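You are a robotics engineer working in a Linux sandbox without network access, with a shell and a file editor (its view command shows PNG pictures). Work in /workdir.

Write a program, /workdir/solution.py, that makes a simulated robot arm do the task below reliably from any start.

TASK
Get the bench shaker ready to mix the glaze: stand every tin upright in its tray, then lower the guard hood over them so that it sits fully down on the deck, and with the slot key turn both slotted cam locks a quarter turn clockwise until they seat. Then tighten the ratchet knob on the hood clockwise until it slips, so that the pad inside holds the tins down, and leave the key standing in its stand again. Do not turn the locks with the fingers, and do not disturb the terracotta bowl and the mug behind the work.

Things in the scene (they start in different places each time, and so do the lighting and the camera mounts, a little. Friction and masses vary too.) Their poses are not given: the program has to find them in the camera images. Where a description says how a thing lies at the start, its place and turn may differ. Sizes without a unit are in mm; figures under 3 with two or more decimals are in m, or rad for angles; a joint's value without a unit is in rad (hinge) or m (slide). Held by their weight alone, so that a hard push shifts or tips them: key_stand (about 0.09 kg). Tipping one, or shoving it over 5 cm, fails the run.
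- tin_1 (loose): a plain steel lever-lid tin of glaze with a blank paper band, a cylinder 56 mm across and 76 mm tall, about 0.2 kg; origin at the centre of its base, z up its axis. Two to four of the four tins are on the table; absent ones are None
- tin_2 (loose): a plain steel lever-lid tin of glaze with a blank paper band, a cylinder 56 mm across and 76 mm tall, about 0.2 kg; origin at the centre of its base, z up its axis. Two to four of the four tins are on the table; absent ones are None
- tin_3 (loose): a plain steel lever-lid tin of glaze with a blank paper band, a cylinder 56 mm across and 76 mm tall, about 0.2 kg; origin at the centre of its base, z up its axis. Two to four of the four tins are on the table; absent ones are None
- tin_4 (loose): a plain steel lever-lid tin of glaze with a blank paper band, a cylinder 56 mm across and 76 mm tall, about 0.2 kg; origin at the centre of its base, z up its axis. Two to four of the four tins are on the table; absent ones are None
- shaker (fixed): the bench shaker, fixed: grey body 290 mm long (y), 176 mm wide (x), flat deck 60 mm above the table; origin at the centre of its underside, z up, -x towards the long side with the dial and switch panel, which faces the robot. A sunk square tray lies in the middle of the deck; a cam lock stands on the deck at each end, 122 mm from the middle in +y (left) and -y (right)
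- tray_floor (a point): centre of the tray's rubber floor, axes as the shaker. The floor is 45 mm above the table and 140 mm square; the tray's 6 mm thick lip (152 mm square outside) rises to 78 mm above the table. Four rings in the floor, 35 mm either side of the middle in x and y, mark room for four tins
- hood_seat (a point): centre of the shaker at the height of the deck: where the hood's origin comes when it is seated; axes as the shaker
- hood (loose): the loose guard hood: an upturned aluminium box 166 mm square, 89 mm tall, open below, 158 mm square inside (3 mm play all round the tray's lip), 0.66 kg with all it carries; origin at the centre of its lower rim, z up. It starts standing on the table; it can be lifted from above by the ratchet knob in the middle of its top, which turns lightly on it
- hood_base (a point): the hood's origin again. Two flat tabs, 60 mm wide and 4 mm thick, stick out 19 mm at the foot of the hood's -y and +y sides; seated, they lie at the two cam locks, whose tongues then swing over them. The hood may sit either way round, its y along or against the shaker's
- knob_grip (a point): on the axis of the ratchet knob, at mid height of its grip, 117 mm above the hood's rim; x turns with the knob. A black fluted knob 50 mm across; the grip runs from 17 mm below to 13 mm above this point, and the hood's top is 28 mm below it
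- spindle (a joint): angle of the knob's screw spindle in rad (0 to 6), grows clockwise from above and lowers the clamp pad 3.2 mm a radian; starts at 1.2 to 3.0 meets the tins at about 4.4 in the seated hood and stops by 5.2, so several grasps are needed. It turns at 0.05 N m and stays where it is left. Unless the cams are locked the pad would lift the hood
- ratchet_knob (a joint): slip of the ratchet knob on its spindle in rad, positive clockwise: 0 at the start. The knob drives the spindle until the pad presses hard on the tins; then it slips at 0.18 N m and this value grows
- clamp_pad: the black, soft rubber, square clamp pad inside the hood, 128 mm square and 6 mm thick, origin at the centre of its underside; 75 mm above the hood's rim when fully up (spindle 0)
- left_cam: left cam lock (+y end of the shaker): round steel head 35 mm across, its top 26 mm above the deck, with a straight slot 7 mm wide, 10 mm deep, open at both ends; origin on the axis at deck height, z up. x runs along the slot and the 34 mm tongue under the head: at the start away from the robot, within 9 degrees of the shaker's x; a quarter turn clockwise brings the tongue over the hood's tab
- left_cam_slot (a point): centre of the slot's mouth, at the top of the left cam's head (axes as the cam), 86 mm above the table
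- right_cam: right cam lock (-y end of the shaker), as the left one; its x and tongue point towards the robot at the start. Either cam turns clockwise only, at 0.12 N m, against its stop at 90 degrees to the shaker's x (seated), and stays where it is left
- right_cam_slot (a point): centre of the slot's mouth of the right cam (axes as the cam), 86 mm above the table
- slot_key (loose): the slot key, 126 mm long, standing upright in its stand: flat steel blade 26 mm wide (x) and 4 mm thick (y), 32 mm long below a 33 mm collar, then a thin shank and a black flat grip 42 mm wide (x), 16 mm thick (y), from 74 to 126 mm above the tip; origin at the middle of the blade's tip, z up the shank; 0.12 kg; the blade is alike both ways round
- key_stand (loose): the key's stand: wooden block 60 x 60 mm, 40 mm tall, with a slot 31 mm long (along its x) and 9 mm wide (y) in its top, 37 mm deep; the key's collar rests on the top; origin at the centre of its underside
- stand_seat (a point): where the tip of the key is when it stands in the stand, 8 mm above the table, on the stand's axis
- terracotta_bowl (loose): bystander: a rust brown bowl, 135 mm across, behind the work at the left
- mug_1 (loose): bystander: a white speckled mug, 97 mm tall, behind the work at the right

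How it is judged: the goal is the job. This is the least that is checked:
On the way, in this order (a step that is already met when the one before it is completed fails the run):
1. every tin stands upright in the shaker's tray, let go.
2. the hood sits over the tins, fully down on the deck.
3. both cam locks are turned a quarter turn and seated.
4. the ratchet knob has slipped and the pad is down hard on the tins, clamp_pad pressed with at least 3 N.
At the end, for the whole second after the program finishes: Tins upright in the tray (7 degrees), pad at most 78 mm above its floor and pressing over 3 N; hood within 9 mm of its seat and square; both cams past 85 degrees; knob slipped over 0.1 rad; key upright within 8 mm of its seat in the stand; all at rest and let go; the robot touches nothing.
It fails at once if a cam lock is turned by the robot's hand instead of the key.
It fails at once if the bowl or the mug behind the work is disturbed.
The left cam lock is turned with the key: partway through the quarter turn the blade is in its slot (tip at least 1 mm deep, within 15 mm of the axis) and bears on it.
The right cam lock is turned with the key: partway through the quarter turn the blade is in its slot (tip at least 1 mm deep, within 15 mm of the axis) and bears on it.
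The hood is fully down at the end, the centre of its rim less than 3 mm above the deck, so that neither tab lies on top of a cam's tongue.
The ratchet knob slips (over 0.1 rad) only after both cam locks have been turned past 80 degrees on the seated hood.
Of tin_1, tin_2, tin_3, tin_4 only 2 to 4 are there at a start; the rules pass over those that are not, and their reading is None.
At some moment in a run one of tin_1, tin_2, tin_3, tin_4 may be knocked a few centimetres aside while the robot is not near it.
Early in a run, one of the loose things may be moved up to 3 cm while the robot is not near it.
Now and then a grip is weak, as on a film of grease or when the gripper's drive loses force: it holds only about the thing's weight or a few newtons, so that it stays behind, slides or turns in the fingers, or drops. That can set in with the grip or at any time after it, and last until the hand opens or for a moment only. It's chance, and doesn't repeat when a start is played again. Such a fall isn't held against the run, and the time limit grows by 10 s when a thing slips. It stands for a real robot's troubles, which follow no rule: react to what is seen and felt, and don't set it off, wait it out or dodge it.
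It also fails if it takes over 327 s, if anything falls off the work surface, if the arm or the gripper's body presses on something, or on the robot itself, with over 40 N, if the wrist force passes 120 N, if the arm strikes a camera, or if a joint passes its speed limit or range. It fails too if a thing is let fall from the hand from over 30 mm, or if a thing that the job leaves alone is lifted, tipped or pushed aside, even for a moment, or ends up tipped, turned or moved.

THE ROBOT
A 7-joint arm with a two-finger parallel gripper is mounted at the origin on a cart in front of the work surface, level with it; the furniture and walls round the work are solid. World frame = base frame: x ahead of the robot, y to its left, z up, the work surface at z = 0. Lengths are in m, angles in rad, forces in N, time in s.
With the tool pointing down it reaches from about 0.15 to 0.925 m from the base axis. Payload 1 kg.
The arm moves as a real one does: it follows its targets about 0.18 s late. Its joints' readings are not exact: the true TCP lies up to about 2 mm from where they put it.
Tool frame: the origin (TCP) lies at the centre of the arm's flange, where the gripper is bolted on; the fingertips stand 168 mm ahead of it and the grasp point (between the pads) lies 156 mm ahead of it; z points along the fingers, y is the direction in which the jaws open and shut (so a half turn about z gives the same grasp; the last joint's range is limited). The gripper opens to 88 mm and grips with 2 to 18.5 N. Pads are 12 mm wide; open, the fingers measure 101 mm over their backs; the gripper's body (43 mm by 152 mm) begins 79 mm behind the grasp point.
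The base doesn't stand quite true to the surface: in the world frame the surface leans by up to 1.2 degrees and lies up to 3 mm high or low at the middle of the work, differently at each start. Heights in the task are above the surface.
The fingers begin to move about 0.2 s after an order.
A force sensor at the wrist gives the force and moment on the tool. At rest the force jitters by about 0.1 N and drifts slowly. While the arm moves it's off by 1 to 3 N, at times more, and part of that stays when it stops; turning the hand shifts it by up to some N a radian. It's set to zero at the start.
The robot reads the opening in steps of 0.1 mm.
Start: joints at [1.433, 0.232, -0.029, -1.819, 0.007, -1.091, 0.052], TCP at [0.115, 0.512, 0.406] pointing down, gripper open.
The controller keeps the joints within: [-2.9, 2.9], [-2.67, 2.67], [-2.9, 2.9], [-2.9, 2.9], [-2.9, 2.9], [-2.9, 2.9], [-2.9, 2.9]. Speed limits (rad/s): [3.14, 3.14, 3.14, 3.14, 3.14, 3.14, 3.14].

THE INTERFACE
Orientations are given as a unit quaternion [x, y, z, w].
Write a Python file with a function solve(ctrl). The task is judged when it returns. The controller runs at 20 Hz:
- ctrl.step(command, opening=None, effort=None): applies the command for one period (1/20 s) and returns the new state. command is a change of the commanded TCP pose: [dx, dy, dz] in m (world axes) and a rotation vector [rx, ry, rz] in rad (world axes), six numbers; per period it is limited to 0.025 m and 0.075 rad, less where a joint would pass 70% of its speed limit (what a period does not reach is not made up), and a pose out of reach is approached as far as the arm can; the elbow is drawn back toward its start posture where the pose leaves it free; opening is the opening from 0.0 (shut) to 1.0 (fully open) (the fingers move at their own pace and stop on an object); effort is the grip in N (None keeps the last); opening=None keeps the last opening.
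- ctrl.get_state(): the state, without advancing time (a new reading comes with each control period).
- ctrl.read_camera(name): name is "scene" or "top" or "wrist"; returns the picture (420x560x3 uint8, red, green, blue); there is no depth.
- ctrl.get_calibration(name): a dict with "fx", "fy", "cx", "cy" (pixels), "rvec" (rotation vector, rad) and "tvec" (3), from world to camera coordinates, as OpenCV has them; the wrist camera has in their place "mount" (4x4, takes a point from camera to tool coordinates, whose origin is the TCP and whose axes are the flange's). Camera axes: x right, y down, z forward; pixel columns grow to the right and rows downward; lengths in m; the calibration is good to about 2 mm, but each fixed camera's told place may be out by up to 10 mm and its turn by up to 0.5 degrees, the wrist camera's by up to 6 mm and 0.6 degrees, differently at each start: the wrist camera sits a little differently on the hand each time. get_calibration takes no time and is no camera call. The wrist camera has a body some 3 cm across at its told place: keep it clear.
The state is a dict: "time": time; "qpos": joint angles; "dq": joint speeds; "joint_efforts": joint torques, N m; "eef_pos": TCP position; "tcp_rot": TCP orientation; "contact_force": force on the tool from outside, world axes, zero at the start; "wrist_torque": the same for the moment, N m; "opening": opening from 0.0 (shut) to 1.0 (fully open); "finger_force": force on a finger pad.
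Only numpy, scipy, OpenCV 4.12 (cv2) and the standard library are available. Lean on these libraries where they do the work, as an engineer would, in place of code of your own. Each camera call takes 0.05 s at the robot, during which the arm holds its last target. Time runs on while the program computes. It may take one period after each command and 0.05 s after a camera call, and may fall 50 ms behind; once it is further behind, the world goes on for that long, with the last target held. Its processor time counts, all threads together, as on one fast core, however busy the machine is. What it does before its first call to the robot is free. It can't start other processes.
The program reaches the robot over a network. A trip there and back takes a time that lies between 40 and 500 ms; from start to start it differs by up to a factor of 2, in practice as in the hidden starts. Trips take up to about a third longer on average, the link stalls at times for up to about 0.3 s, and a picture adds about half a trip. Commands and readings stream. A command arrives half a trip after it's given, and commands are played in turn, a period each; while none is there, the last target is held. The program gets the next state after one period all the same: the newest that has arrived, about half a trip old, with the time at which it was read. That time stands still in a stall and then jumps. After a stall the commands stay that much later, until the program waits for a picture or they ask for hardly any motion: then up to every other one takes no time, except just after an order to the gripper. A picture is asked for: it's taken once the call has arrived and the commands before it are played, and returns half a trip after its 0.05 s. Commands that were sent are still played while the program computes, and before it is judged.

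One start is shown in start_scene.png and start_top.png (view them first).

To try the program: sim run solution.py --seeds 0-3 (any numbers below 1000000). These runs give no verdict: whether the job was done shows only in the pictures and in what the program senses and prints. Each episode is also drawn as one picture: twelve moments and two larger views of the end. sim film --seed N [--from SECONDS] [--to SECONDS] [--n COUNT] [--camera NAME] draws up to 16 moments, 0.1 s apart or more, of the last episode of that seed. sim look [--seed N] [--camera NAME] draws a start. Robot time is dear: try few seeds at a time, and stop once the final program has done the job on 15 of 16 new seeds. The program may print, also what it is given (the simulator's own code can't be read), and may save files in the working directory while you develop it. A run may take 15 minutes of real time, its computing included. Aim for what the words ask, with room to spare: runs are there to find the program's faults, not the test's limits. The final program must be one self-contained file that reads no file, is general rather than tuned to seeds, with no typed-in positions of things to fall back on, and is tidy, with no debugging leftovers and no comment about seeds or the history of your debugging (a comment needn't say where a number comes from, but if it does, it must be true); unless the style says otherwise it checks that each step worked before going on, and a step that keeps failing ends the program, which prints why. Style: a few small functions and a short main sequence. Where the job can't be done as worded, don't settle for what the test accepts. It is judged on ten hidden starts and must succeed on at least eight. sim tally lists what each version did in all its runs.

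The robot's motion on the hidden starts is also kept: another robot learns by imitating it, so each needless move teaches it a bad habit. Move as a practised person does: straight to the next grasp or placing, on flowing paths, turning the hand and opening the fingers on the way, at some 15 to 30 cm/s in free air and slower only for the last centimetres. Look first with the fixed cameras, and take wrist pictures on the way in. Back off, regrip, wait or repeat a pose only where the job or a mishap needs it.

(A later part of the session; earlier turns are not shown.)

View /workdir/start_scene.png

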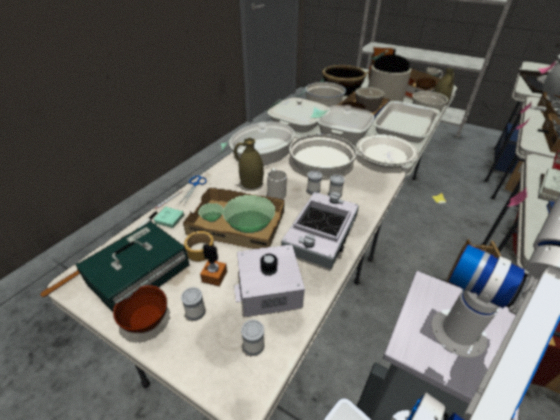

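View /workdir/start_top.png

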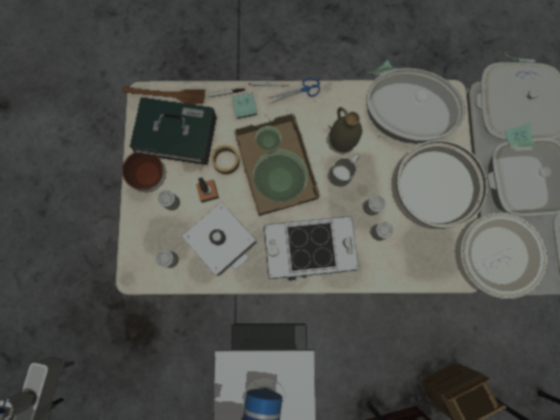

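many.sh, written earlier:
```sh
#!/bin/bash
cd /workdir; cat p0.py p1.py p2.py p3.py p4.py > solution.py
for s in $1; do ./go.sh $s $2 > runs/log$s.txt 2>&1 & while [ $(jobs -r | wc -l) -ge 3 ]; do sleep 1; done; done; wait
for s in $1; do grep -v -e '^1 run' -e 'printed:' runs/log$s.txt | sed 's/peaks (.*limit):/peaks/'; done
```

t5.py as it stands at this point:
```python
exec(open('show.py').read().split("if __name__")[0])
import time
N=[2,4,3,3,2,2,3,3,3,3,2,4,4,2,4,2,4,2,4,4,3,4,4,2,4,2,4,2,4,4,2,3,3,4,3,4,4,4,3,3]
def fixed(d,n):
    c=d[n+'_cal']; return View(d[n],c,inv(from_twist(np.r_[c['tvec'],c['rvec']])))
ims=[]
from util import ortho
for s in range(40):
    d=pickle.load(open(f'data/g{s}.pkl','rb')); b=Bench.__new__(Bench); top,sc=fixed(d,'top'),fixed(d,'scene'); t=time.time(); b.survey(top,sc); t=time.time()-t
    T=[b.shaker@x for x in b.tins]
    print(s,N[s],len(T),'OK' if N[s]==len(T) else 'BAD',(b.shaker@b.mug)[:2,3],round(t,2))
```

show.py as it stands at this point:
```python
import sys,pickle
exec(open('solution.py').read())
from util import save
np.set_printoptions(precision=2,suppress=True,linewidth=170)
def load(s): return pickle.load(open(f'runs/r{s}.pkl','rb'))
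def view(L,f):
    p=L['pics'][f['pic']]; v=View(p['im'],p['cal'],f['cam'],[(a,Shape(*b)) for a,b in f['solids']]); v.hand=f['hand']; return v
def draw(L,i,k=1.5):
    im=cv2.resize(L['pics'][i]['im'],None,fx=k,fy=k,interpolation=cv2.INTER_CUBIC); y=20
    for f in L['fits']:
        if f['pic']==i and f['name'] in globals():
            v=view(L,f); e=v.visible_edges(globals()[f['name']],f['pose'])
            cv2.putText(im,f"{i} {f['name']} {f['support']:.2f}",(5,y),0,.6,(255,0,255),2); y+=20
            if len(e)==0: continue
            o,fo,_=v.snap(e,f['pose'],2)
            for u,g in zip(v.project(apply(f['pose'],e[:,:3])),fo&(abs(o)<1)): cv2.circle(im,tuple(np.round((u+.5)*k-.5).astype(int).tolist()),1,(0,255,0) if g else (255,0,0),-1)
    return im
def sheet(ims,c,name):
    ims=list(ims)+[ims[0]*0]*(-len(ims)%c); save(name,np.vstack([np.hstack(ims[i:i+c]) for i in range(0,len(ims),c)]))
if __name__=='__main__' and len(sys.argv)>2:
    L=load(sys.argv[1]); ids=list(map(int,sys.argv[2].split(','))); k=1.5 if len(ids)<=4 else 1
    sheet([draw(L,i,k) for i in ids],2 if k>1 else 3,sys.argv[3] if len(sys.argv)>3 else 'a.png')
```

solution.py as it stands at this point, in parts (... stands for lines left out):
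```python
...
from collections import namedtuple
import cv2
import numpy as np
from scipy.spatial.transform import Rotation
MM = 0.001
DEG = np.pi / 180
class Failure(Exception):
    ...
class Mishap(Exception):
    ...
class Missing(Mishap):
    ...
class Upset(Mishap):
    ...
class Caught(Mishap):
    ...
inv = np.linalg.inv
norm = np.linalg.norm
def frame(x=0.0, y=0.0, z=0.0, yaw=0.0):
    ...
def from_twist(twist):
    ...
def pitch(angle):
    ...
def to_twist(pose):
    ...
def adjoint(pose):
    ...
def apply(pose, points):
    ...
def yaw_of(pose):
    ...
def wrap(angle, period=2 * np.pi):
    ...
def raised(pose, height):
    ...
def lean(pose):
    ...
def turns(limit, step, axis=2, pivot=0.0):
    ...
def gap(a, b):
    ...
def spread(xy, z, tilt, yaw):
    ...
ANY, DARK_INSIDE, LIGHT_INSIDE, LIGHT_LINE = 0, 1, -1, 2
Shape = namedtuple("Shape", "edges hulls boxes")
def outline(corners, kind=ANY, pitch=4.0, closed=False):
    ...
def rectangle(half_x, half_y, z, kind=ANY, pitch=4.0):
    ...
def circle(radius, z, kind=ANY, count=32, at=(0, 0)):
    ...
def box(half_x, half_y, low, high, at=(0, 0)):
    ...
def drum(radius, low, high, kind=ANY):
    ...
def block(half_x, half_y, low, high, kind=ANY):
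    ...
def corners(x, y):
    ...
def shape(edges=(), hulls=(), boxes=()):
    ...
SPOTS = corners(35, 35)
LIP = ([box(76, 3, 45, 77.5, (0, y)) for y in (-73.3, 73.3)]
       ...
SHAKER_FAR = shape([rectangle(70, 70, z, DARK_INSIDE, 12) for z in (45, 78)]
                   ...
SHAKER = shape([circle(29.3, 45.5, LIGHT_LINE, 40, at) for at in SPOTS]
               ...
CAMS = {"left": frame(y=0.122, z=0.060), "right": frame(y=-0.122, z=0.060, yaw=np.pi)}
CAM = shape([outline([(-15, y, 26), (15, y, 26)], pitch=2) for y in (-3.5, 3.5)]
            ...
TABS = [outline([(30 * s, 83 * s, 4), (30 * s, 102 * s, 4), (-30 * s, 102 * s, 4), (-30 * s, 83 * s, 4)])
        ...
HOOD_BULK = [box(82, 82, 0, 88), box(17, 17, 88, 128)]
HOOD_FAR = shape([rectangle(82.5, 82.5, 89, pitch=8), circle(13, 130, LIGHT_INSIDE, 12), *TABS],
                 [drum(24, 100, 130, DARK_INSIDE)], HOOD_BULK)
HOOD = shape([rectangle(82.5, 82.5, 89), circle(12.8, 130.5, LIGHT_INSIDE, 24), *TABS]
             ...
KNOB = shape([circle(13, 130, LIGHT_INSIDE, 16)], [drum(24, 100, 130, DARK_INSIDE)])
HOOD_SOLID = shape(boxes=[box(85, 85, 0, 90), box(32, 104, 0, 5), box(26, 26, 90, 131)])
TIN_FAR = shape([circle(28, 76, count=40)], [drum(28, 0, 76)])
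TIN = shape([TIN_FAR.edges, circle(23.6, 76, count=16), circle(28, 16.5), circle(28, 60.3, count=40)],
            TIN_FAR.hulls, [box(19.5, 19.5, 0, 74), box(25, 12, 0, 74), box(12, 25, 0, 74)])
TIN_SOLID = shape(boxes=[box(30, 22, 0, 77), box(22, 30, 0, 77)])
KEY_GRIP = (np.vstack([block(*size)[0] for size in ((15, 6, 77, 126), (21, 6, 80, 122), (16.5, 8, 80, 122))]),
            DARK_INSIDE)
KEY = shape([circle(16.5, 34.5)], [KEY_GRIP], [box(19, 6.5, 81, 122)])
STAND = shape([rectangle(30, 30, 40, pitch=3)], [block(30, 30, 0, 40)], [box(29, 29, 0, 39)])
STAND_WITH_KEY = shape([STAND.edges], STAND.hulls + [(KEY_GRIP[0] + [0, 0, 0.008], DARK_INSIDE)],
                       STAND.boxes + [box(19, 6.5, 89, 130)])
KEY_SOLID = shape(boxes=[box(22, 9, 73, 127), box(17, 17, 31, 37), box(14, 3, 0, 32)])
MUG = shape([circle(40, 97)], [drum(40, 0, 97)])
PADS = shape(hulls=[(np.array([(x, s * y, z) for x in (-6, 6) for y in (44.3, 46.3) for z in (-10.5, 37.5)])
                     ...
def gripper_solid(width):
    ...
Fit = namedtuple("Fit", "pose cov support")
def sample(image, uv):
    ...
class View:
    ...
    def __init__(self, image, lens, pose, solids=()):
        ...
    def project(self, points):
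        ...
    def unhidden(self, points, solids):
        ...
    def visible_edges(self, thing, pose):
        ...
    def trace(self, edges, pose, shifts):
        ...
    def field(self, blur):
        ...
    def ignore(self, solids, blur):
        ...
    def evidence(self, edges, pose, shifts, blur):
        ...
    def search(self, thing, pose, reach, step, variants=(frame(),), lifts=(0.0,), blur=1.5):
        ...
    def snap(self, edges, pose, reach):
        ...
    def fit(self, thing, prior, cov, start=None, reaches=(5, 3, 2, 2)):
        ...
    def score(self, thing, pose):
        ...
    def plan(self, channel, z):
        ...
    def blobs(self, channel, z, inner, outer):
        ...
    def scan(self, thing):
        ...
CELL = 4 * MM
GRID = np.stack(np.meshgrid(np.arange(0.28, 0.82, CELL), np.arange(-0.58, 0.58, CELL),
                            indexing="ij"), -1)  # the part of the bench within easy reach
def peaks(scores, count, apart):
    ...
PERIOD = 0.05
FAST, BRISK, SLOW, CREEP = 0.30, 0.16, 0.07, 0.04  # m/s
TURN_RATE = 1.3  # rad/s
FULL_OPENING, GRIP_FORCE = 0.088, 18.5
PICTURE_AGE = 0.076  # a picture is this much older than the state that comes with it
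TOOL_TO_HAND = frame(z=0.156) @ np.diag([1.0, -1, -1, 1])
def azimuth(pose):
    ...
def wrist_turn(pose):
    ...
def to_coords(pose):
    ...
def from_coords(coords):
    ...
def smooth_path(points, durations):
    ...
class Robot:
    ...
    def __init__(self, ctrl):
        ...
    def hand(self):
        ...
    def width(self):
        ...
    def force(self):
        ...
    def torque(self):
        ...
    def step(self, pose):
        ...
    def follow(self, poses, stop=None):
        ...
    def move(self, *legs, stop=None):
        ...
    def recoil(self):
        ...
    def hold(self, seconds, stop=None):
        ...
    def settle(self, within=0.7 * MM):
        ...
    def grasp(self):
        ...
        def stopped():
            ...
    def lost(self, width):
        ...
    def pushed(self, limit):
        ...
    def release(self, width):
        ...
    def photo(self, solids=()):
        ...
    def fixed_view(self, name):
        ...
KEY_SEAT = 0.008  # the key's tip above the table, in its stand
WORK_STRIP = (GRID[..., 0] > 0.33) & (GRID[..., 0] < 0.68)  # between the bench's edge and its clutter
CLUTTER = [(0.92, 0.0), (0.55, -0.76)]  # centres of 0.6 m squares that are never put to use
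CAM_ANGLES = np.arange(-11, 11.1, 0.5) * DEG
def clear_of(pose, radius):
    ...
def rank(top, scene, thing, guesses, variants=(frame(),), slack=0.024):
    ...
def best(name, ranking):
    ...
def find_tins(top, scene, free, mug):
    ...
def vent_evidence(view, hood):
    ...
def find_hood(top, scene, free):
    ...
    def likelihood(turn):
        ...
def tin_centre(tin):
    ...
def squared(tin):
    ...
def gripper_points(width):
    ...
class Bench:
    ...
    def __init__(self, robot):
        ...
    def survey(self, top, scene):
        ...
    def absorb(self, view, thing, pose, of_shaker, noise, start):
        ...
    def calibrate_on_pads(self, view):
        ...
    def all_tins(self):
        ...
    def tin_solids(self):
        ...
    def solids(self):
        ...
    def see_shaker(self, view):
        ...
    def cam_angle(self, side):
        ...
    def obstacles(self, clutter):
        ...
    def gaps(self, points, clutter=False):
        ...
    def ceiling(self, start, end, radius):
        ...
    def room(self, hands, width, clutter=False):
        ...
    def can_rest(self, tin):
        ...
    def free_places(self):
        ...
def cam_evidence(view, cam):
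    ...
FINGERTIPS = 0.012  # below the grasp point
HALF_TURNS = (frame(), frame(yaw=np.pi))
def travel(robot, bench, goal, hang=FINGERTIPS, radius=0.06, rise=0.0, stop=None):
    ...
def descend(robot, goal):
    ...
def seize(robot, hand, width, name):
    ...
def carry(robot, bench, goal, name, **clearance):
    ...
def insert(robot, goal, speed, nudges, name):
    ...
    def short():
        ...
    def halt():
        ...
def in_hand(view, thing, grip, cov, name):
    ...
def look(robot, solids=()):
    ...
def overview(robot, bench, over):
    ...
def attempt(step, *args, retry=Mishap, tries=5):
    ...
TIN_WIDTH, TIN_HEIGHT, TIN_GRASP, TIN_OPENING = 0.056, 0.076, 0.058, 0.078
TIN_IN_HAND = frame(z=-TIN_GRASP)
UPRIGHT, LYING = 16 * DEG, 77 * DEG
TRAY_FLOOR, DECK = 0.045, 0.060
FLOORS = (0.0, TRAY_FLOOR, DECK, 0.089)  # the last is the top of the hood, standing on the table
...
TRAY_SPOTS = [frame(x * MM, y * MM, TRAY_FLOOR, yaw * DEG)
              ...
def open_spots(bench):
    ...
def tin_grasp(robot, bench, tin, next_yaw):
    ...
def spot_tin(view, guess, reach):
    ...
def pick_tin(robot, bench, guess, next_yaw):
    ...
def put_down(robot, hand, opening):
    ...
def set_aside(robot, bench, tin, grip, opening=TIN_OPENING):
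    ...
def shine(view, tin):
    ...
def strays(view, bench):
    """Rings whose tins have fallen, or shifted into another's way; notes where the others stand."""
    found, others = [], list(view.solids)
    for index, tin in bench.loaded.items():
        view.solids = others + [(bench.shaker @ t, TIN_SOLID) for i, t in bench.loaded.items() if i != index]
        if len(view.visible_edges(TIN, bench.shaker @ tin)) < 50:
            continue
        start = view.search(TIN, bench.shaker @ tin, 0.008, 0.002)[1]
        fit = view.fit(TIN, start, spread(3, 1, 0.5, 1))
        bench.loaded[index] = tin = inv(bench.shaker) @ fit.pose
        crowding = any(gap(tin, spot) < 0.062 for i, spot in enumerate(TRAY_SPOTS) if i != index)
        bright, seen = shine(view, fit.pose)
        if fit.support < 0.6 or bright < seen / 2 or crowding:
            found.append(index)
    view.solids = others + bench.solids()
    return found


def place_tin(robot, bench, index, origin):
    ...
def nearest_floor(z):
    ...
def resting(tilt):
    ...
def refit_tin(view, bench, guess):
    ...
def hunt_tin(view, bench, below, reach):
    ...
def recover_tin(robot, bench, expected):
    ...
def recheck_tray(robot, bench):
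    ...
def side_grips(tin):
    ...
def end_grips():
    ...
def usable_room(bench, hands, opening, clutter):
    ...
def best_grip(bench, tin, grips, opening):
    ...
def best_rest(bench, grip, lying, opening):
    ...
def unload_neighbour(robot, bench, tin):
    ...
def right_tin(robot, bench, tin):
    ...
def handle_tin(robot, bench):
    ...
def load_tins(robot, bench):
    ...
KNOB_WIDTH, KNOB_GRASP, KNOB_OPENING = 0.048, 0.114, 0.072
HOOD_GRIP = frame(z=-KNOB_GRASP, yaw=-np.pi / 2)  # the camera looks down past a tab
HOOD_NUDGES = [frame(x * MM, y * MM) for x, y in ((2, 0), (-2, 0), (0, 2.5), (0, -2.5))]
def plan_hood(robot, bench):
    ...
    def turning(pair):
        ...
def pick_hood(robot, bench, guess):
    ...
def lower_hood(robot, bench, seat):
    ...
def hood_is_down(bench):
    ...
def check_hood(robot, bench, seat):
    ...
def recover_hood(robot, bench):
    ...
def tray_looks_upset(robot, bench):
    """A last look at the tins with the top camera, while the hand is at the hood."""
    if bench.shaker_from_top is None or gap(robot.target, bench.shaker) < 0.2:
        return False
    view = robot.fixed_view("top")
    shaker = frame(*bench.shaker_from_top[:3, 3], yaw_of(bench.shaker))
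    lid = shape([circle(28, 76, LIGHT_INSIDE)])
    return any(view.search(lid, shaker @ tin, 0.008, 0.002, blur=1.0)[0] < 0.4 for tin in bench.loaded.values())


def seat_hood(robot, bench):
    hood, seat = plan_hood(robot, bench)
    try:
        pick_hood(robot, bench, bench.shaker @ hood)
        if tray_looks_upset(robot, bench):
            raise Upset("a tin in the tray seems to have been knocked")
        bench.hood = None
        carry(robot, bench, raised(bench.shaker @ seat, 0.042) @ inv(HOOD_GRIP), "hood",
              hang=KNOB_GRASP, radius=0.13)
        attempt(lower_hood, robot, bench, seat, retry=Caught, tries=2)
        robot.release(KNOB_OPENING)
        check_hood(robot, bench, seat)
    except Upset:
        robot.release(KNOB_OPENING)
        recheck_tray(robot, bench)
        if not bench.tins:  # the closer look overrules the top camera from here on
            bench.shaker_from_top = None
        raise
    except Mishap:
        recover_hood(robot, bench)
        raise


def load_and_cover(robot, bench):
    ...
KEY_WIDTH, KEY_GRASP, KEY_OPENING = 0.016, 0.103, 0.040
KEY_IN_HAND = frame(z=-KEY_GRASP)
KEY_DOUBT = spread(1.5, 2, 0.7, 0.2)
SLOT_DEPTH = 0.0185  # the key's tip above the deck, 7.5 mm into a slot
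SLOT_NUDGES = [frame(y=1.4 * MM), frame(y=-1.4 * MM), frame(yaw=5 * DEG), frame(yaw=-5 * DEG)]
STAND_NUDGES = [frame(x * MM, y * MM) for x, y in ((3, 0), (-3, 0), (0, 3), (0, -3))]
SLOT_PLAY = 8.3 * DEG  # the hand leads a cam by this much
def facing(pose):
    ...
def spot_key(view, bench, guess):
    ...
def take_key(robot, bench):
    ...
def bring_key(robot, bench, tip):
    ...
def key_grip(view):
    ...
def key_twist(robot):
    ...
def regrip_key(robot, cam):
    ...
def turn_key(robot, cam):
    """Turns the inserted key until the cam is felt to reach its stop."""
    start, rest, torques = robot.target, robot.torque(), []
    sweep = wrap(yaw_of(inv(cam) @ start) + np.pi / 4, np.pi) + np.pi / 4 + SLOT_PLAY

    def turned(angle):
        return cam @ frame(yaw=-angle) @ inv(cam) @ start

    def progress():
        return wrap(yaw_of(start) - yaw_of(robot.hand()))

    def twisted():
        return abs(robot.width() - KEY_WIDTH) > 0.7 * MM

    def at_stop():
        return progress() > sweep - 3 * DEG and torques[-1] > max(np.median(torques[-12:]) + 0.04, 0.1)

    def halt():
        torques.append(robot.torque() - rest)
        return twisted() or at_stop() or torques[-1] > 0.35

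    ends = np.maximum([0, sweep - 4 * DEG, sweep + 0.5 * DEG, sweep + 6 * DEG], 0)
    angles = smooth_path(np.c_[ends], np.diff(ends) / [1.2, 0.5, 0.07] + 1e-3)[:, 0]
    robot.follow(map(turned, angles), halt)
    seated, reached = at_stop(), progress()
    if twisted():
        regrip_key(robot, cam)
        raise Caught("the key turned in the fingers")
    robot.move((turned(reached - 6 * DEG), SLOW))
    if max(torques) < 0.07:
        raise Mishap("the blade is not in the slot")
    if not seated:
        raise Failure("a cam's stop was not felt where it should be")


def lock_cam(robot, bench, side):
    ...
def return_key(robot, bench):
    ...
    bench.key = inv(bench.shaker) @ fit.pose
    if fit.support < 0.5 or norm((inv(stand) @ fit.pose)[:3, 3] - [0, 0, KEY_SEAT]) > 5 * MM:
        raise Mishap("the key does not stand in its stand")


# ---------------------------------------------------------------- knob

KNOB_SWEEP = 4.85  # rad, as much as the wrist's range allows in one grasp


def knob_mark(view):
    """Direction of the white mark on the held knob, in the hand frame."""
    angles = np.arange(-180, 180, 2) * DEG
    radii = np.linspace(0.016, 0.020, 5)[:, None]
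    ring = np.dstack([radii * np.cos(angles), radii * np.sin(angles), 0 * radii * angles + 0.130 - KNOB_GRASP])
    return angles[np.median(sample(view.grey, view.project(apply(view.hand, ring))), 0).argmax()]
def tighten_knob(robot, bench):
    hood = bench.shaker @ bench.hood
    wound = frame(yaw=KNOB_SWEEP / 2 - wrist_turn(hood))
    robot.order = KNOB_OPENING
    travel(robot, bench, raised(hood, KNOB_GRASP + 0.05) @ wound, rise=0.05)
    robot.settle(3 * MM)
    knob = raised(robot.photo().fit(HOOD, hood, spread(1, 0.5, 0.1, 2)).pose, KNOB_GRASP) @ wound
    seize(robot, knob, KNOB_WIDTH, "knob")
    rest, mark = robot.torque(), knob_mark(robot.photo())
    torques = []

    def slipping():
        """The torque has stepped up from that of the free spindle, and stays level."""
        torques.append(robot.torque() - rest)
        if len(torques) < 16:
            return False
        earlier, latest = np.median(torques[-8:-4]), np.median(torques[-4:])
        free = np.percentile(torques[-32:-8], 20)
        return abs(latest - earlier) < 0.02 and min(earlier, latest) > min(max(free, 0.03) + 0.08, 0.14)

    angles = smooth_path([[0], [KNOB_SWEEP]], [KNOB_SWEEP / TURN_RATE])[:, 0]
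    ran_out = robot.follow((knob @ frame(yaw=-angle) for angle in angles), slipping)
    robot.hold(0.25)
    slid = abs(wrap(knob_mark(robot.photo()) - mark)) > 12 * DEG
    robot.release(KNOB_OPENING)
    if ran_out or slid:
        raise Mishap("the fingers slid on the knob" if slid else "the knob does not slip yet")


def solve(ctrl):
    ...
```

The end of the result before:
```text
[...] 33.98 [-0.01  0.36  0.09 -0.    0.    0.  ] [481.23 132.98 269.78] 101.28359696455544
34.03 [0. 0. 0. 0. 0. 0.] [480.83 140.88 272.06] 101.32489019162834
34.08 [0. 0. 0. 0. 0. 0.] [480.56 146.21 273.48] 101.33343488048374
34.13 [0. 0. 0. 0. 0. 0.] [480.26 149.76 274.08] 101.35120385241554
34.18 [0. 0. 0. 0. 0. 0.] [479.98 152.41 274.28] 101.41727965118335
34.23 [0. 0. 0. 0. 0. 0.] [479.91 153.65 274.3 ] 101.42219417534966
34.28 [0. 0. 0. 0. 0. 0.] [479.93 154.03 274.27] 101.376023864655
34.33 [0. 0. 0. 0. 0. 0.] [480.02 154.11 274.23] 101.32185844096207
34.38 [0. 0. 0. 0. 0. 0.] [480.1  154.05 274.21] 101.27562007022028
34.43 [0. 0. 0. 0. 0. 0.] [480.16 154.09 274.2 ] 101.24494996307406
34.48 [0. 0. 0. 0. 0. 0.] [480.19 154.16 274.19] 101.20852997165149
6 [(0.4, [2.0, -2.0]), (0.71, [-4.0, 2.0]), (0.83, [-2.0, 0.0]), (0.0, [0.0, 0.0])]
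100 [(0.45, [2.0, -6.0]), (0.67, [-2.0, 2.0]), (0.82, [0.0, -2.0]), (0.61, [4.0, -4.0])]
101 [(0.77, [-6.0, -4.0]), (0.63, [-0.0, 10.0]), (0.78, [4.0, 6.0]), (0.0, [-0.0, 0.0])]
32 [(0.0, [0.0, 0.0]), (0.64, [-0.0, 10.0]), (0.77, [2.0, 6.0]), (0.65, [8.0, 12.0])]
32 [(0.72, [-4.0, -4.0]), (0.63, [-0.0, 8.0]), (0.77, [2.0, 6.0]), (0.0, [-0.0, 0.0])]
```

```bash
cd /workdir && cat > t13.py <<'E'
exec(open('t5.py').read().split("for s in range")[0])
def fx(p): c=p['cal']; return View(p['im'],c,inv(from_twist(np.r_[c['tvec'],c['rvec']])))
def mismatch(view,shaker,tins):
    ticks=np.arange(-66,67,3)*MM
    floor=apply(shaker,np.dstack([*np.meshgrid(ticks,ticks),np.full((len(ticks),)*2,TRAY_FLOOR)]).reshape(-1,3))
    solids=[(shaker@t,TIN_SOLID) for t in tins]+[(shaker,shape(boxes=LIP))]
    bare=floor[view.unhidden(floor,solids)]
    lids=np.vstack([apply(shaker@t,circle(r,76)[:,:3]) for t in tins for r in (12,21)])
    shifts=np.array([(x,y,0) for x in range(-8,9,2) for y in range(-8,9,2)])[:,None]*MM
    f,l=(sample(view.grey,view.project(p+shifts)) for p in (bare,lids))
    level=(np.median(f)+np.median(l))/2
    w=(f>level).sum(1)+(l<level).sum(1)*2
    return int(w.min()),len(bare),round(float(np.median(f))),round(float(np.median(l))),(shifts[w.argmin(),0,:2]*1000).tolist()
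ims=[]
for s in (6,100,101,32,'k6'):
  L=load(s); b=Bench.__new__(Bench); b.survey(fx(L['pics'][0]),fx(L['pics'][1]))
  S=[f for f in L['fits'] if f['name']=='SHAKER'][-1]['pose']; sh=frame(*b.shaker_from_top[:3,3],yaw_of(S))
  P=[p for p in L['pics'][1:] if p['name']=='top']
  if s=='k6': P=[dict(im=L['end']['top'],cal=L['pics'][0]['cal'])]
  for p in P:
      v=fx(p); n=len(b.tins); T=TRAY_SPOTS[:n]
      print(s,n,mismatch(v,sh,T),[mismatch(v,sh,[T[0]@frame(.018,0)]+T[1:])[0],mismatch(v,sh,T[1:])[0]])
      u=v.project(sh[:3,3]).astype(int); ims.append(cv2.resize(p['im'][u[1]-45:u[1]+45,u[0]-45:u[0]+45],None,fx=4,fy=4,interpolation=cv2.INTER_CUBIC))
L=load(6); L['fits']=[f for f in L['fits'] if f['pic']==14][:3]; ims.append(draw(L,14,2.5)[330:690,400:760]); sheet(ims,4,'a.png')
for f in L['fits']:
    print(f['support'])
E
python3 t13.py
```

View /workdir/a.png

```text
6 3 (0, 715, 47, 133, [0.0, 0.0]) [43, 210]
100 4 (0, 332, 64, 141, [0.0, 0.0]) [47, 233]
101 3 (0, 811, 33, 149, [0.0, 0.0]) [65, 305]
32 3 (346, 811, 51, 124, [-2.0, -2.0]) [391, 312]
32 3 (0, 811, 31, 132, [-2.0, 2.0]) [50, 299]
k6 3 (347, 715, 87, 109, [-2.0, -2.0]) [442, 428]
0.7892156862745098
0.6129032258064516
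0.551219512195122
```

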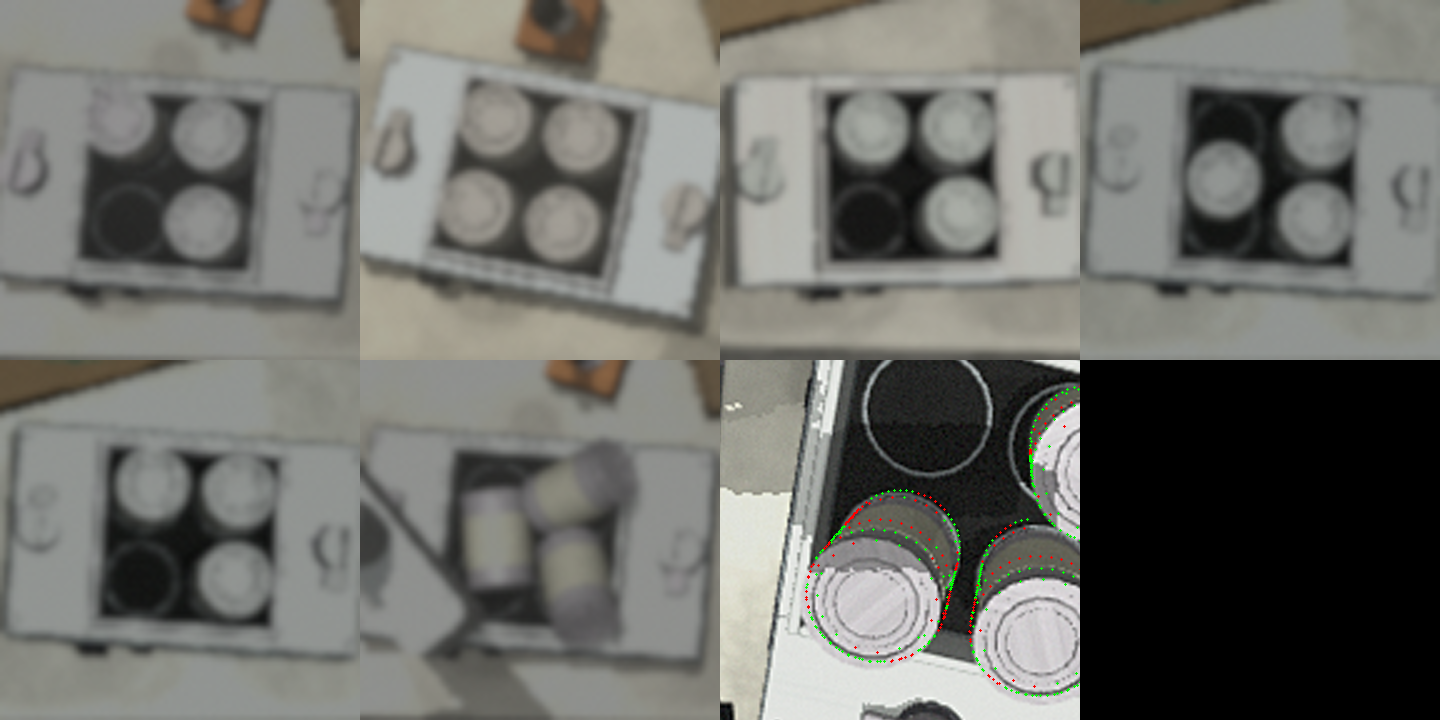

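```bash
cd /workdir && python3 - <<'E'
p=open('p4.py').read()
a=p.index('    lid = shape([circle(28, 76, LIGHT'); b=p.index('def seat_hood')
p=p[:a]+'''    ticks = np.arange(-66, 67, 3) * MM
    floor = apply(shaker, np.array([(x, y, TRAY_FLOOR) for x in ticks for y in ticks]))
    tins = [shaker @ tin for tin in bench.loaded.values()]
    bare = floor[view.unhidden(floor, [(shaker, shape(boxes=LIP))] + [(tin, TIN_SOLID) for tin in tins])]
    lids = np.vstack([apply(tin, circle(radius, 76)[:, :3]) for tin in tins for radius in (12, 21)])
    shifts = np.array([[(x, y, 0)] for x in range(-6, 7, 2) for y in range(-6, 7, 2)]) * MM
    dark, light = (sample(view.grey, view.project(points + shifts)) for points in (bare, lids))
    level = (np.median(dark) + np.median(light)) / 2
    return min((dark > level).sum(1) + (light < level).sum(1)) > 15


'''+p[b:]
p=p.replace('''A last look at the tins with the top camera, while the hand is at the hood.''','''A last look with the top camera, from the hood: lids must show light and the bare floor dark.''')
p=p.replace('''        start = view.search(TIN, bench.shaker @ tin, 0.008, 0.002)[1]
        fit = view.fit(TIN, start, spread(3, 1, 0.5, 1))
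''','''        starts = bench.shaker @ tin, view.search(TIN, bench.shaker @ tin, 0.008, 0.002)[1]
        fit = max((view.fit(TIN, start, spread(3, 1, 0.5, 1)) for start in starts), key=lambda f: f.support)
''')
open('p4.py','w').write(p)
E
cat p0.py p1.py p2.py p3.py p4.py > solution.py
cat > t14.py <<'E'
exec(open('show.py').read().split("if __name__")[0])
for s in sys.argv[1:]:
    L=load(s); n0,n1=L['pics'][-2]['n'],L['pics'][-1]['n']
    t=np.array([r['wrist_torque'][2] for c,o,r in L['steps'][n0:n1]]); print(s,len(t),(t-t[0])[::3].round(2))
E
python3 t14.py 6 100 101 32 2 20 24 15 11
```

View /workdir/pics/film_57_101.png

```text
6 65 [0.   0.05 0.05 0.04 0.04 0.03 0.02 0.02 0.01 0.03 0.02 0.04 0.05 0.07 0.06 0.09 0.12 0.17 0.27 0.27 0.27 0.28]
100 70 [0.   0.04 0.05 0.05 0.05 0.06 0.05 0.05 0.05 0.04 0.05 0.05 0.04 0.05 0.05 0.03 0.03 0.02 0.07 0.11 0.16 0.19 0.15 0.17]
101 59 [ 0.    0.05  0.04  0.05  0.03  0.02  0.01  0.01  0.   -0.02 -0.01  0.01  0.01  0.01  0.06  0.16  0.18  0.2   0.21  0.22]
32 44 [0.   0.04 0.04 0.01 0.06 0.06 0.05 0.05 0.06 0.07 0.12 0.2  0.2  0.19 0.19]
2 57 [0.   0.04 0.05 0.07 0.05 0.06 0.05 0.05 0.04 0.05 0.05 0.04 0.04 0.04 0.06 0.13 0.16 0.16 0.16]
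20 44 [0.   0.06 0.06 0.07 0.07 0.09 0.06 0.09 0.1  0.11 0.12 0.13 0.14 0.14 0.15]
24 65 [0.   0.05 0.07 0.08 0.06 0.06 0.05 0.06 0.04 0.05 0.05 0.04 0.05 0.05 0.03 0.03 0.01 0.08 0.16 0.17 0.15 0.15]
15 65 [0.   0.07 0.08 0.08 0.1  0.09 0.08 0.08 0.08 0.07 0.08 0.06 0.06 0.06 0.05 0.05 0.04 0.06 0.17 0.15 0.17 0.15]
11 66 [0.   0.07 0.06 0.07 0.07 0.07 0.08 0.08 0.08 0.08 0.09 0.08 0.09 0.08 0.1  0.09 0.1  0.12 0.19 0.21 0.23 0.21]
```

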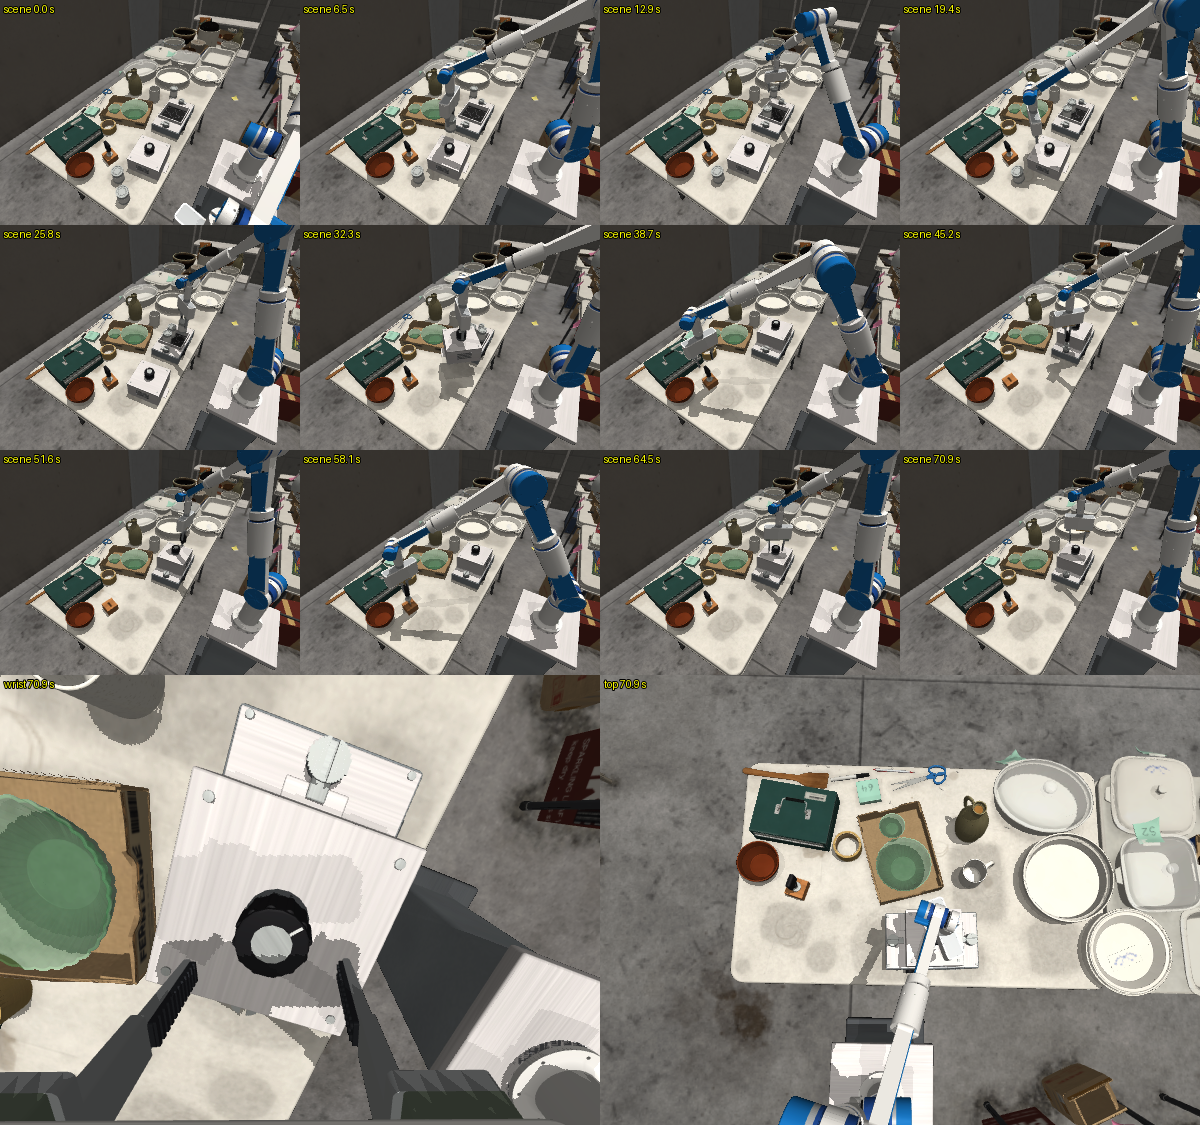

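```bash
cd /workdir && cat > t14.py <<'E'
exec(open('show.py').read().split("if __name__")[0])
ims=[]
for s in sys.argv[1:]:
    L=load(s); n0,n1=L['pics'][-2]['n'],L['pics'][-1]['n']; st=[r for c,o,r in L['steps'][n0-1:n1+6]]
    t=np.array([r['wrist_torque'][2] for r in st]); q=np.array([r['qpos'][6] for r in st]); q=abs(q-q[0]); t-=t[0]
    F=np.array([r['contact_force'][2] for r in st]); F-=F[0]
    im=np.full((250,500,3),255,np.uint8)
    for y in (0,.1,.2,.3): cv2.line(im,(0,int(220-y*700)),(500,int(220-y*700)),(200,200,200))
    for x in range(5): cv2.line(im,(x*100,0),(x*100,250),(200,200,200))
    cv2.polylines(im,[np.c_[q*100,220-t*700].astype(np.int32)],False,(255,0,0),2)
    cv2.polylines(im,[np.c_[q*100,150-F*10].astype(np.int32)],False,(0,0,255),1); cv2.putText(im,s,(5,20),0,.7,(0,0,0),2); ims.append(im)
sheet(ims,3,'a.png')
E
python3 t14.py 6 100 101 32 2 20 24 15 11 0 1
```

View /workdir/a.png

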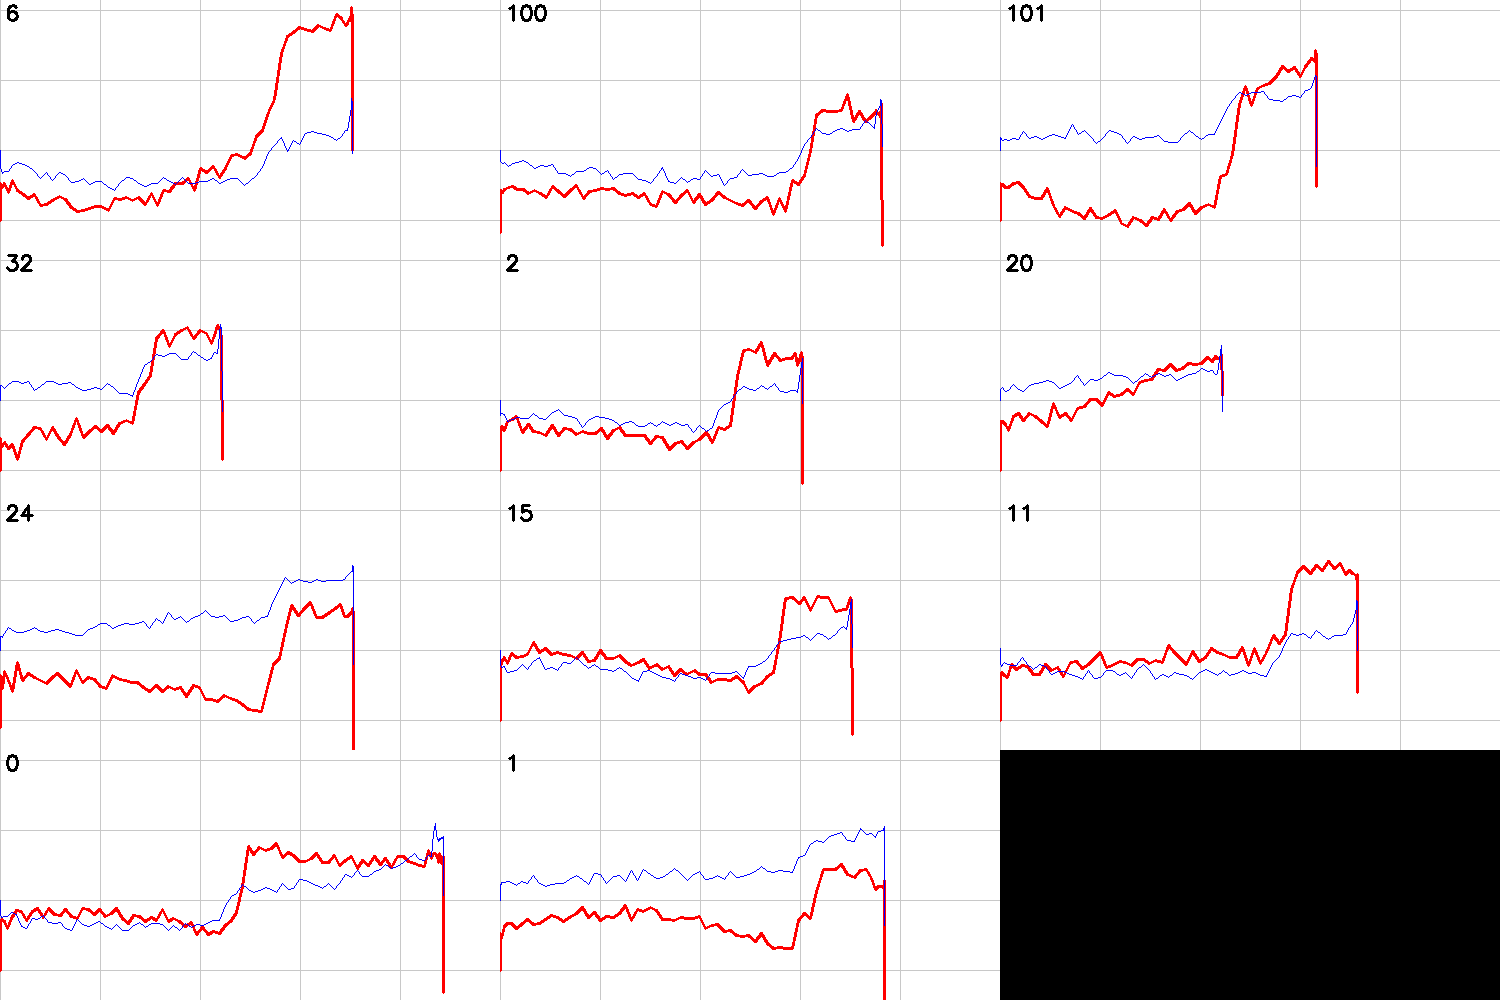

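```bash
cd /workdir && python3 - <<'E'
p=open('p4.py').read()
a=p.index('    torques = []\n\n    def slipping'); b=p.index('def solve')
p=p[:a]+'''    torques = [SPINDLE_TORQUE] * 16

    def slipping():
        """The torque has stepped up, faster than the sensor drifts, and stays up."""
        torques.append(robot.torque() - rest)
        return min(torques[-5:]) - np.median(torques[-14:-9]) > 0.085 and np.ptp(torques[-5:]) < 0.04

    angles = smooth_path([[0], [KNOB_SWEEP]], [KNOB_SWEEP / TURN_RATE])[:, 0]
    robot.follow((knob @ frame(yaw=-angle) for angle in angles), slipping)
    robot.hold(0.25)
    slid = abs(wrap(knob_mark(robot.photo()) - mark)) > 12 * DEG
    robot.release(KNOB_OPENING)
    if slid:
        raise Mishap("the fingers slid on the knob")
    if np.median(torques[-5:]) - (robot.torque() - rest) < (SPINDLE_TORQUE + SLIP_TORQUE) / 2:
        raise Mishap("the knob does not slip yet")


'''+p[b:]
p=p.replace('''allows in one grasp
''','''allows in one grasp
SPINDLE_TORQUE, SLIP_TORQUE = 0.05, 0.18
''')
p=p.replace('torques[-1] > 0.35','torques[-1] > 0.38').replace('if max(torques) < 0.07:','if not seated and max(torques) < 0.11:')
open('p4.py','w').write(p)
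E
cat p0.py p1.py p2.py p3.py p4.py > solution.py
cat > t15.py <<'E'
exec(open('show.py').read().split("if __name__")[0])
for s in sys.argv[1:]:
    L=load(s); n0,n1=L['pics'][-2]['n'],L['pics'][-1]['n']; st=[r for c,o,r in L['steps'][n0-1:n1]]
    t=np.array([r['wrist_torque'][2] for r in st]); t-=t[0]; T=[.05]*16; hit=None; m=0
    for i,x in enumerate(t):
        T.append(x); d=min(T[-5:])-np.median(T[-14:-9]); m=max(m,d)
        if hit is None and d>.085 and np.ptp(T[-5:])<.04: hit=i
    print(s,hit,len(t),round(m,3))
E
python3 t15.py 6 100 101 32 2 20 24 15 11 0 1
cat > hook_drop.py <<'E'

# (width mm, nth grasp of that width, seconds after the grasp)
_PLAN={102:(56,1,1.0),103:(56,2,1.7),104:(48,1,0.9)}
_H=dict(n=0,t=None,held=False,left=0,done=False)
def _HOOK(s,cmd,o,e):
    w,n,dt=_PLAN[_TAG]; st=s.c.get_state()
    held=o==0 and abs(st['opening']*88-w)<3 and st['finger_force']>10
    if held and not _H['held']: _H['n']+=1; _H['t']=st['time']
    if o>0: _H['held']=False
    elif held: _H['held']=True
    if held and _H['n']==n and not _H['done'] and st['time']>_H['t']+dt: _H['done']=True; _H['left']=5; print('DROP')
    if _H['left']: _H['left']-=1; o=(w+4)/88
    return cmd,o,e
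E
./many.sh "102 103 104" hook_drop.py
```

```text
6 57 66 0.172
100 63 71 0.124
101 50 60 0.166
32 37 45 0.117
2 51 58 0.11
20 None 45 0.044
24 58 66 0.131
15 58 66 0.105
11 59 67 0.113
0 55 104 0.112
1 64 71 0.105
seed 102: ran (11.27 s, 3.17 s of it while the program computed)
  peaks {'wrist_N': 5.78, 'joint_speed': 0.3}
    [  5.0|3] DROP
    [  9.6|4] hunt_tin None
    [  9.6|4] Stopped: a tin was lost and cannot be made out
    weak: [] 0 cams None
seed 102 drawn, picture: /workdir/pics/film_59_102.png
seed 103: ran (22.1 s, 3.27 s of it while the program computed)
  peaks {'wrist_N': 5.51, 'joint_speed': 0.43}
    [ 15.5|6] DROP
    [ 20.3|7] hunt_tin None
    [ 20.3|7] Stopped: a tin was lost and cannot be made out
    weak: [] 0 cams None
seed 103 drawn, picture: /workdir/pics/film_60_103.png
seed 104: ran (93.11 s, 6.89 s of it while the program computed)
  peaks {'wrist_N': 7.71, 'joint_speed': 0.58}
    [ 19.0|7] hunt_tin [85.0, -526.0, 38.0, 0, 109]
    [ 19.0|7] handle_tin: the tin slipped from the fingers
    [ 26.3|9] hunt_tin [84.0, -526.0, 38.0, 0, 150]
    [ 26.3|9] handle_tin: the tin slipped from the fingers
    [ 48.4|17] DROP
    [ 51.8|18] load_and_cover: the hood slipped from the fingers
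    [ 70.2|24] turn: start 2.0 bite -7.5 -10.4 end -99.3 tq run/max 0.15 0.41 dFz 4.5
    [ 77.4|25] turn: start 1.5 bite -5.2 -7.9 end -99.4 tq run/max 0.15 0.41 dFz 4.6
    weak: [(14.1, 8.2), (14.1, 5.0), (14.2, 4.7)] 17 cams {'left': (2.0, 107.1, 67.9), 'right': (1.5, 108.1, 78.3)}
seed 104 drawn, picture: /workdir/pics/film_61_104.png
```

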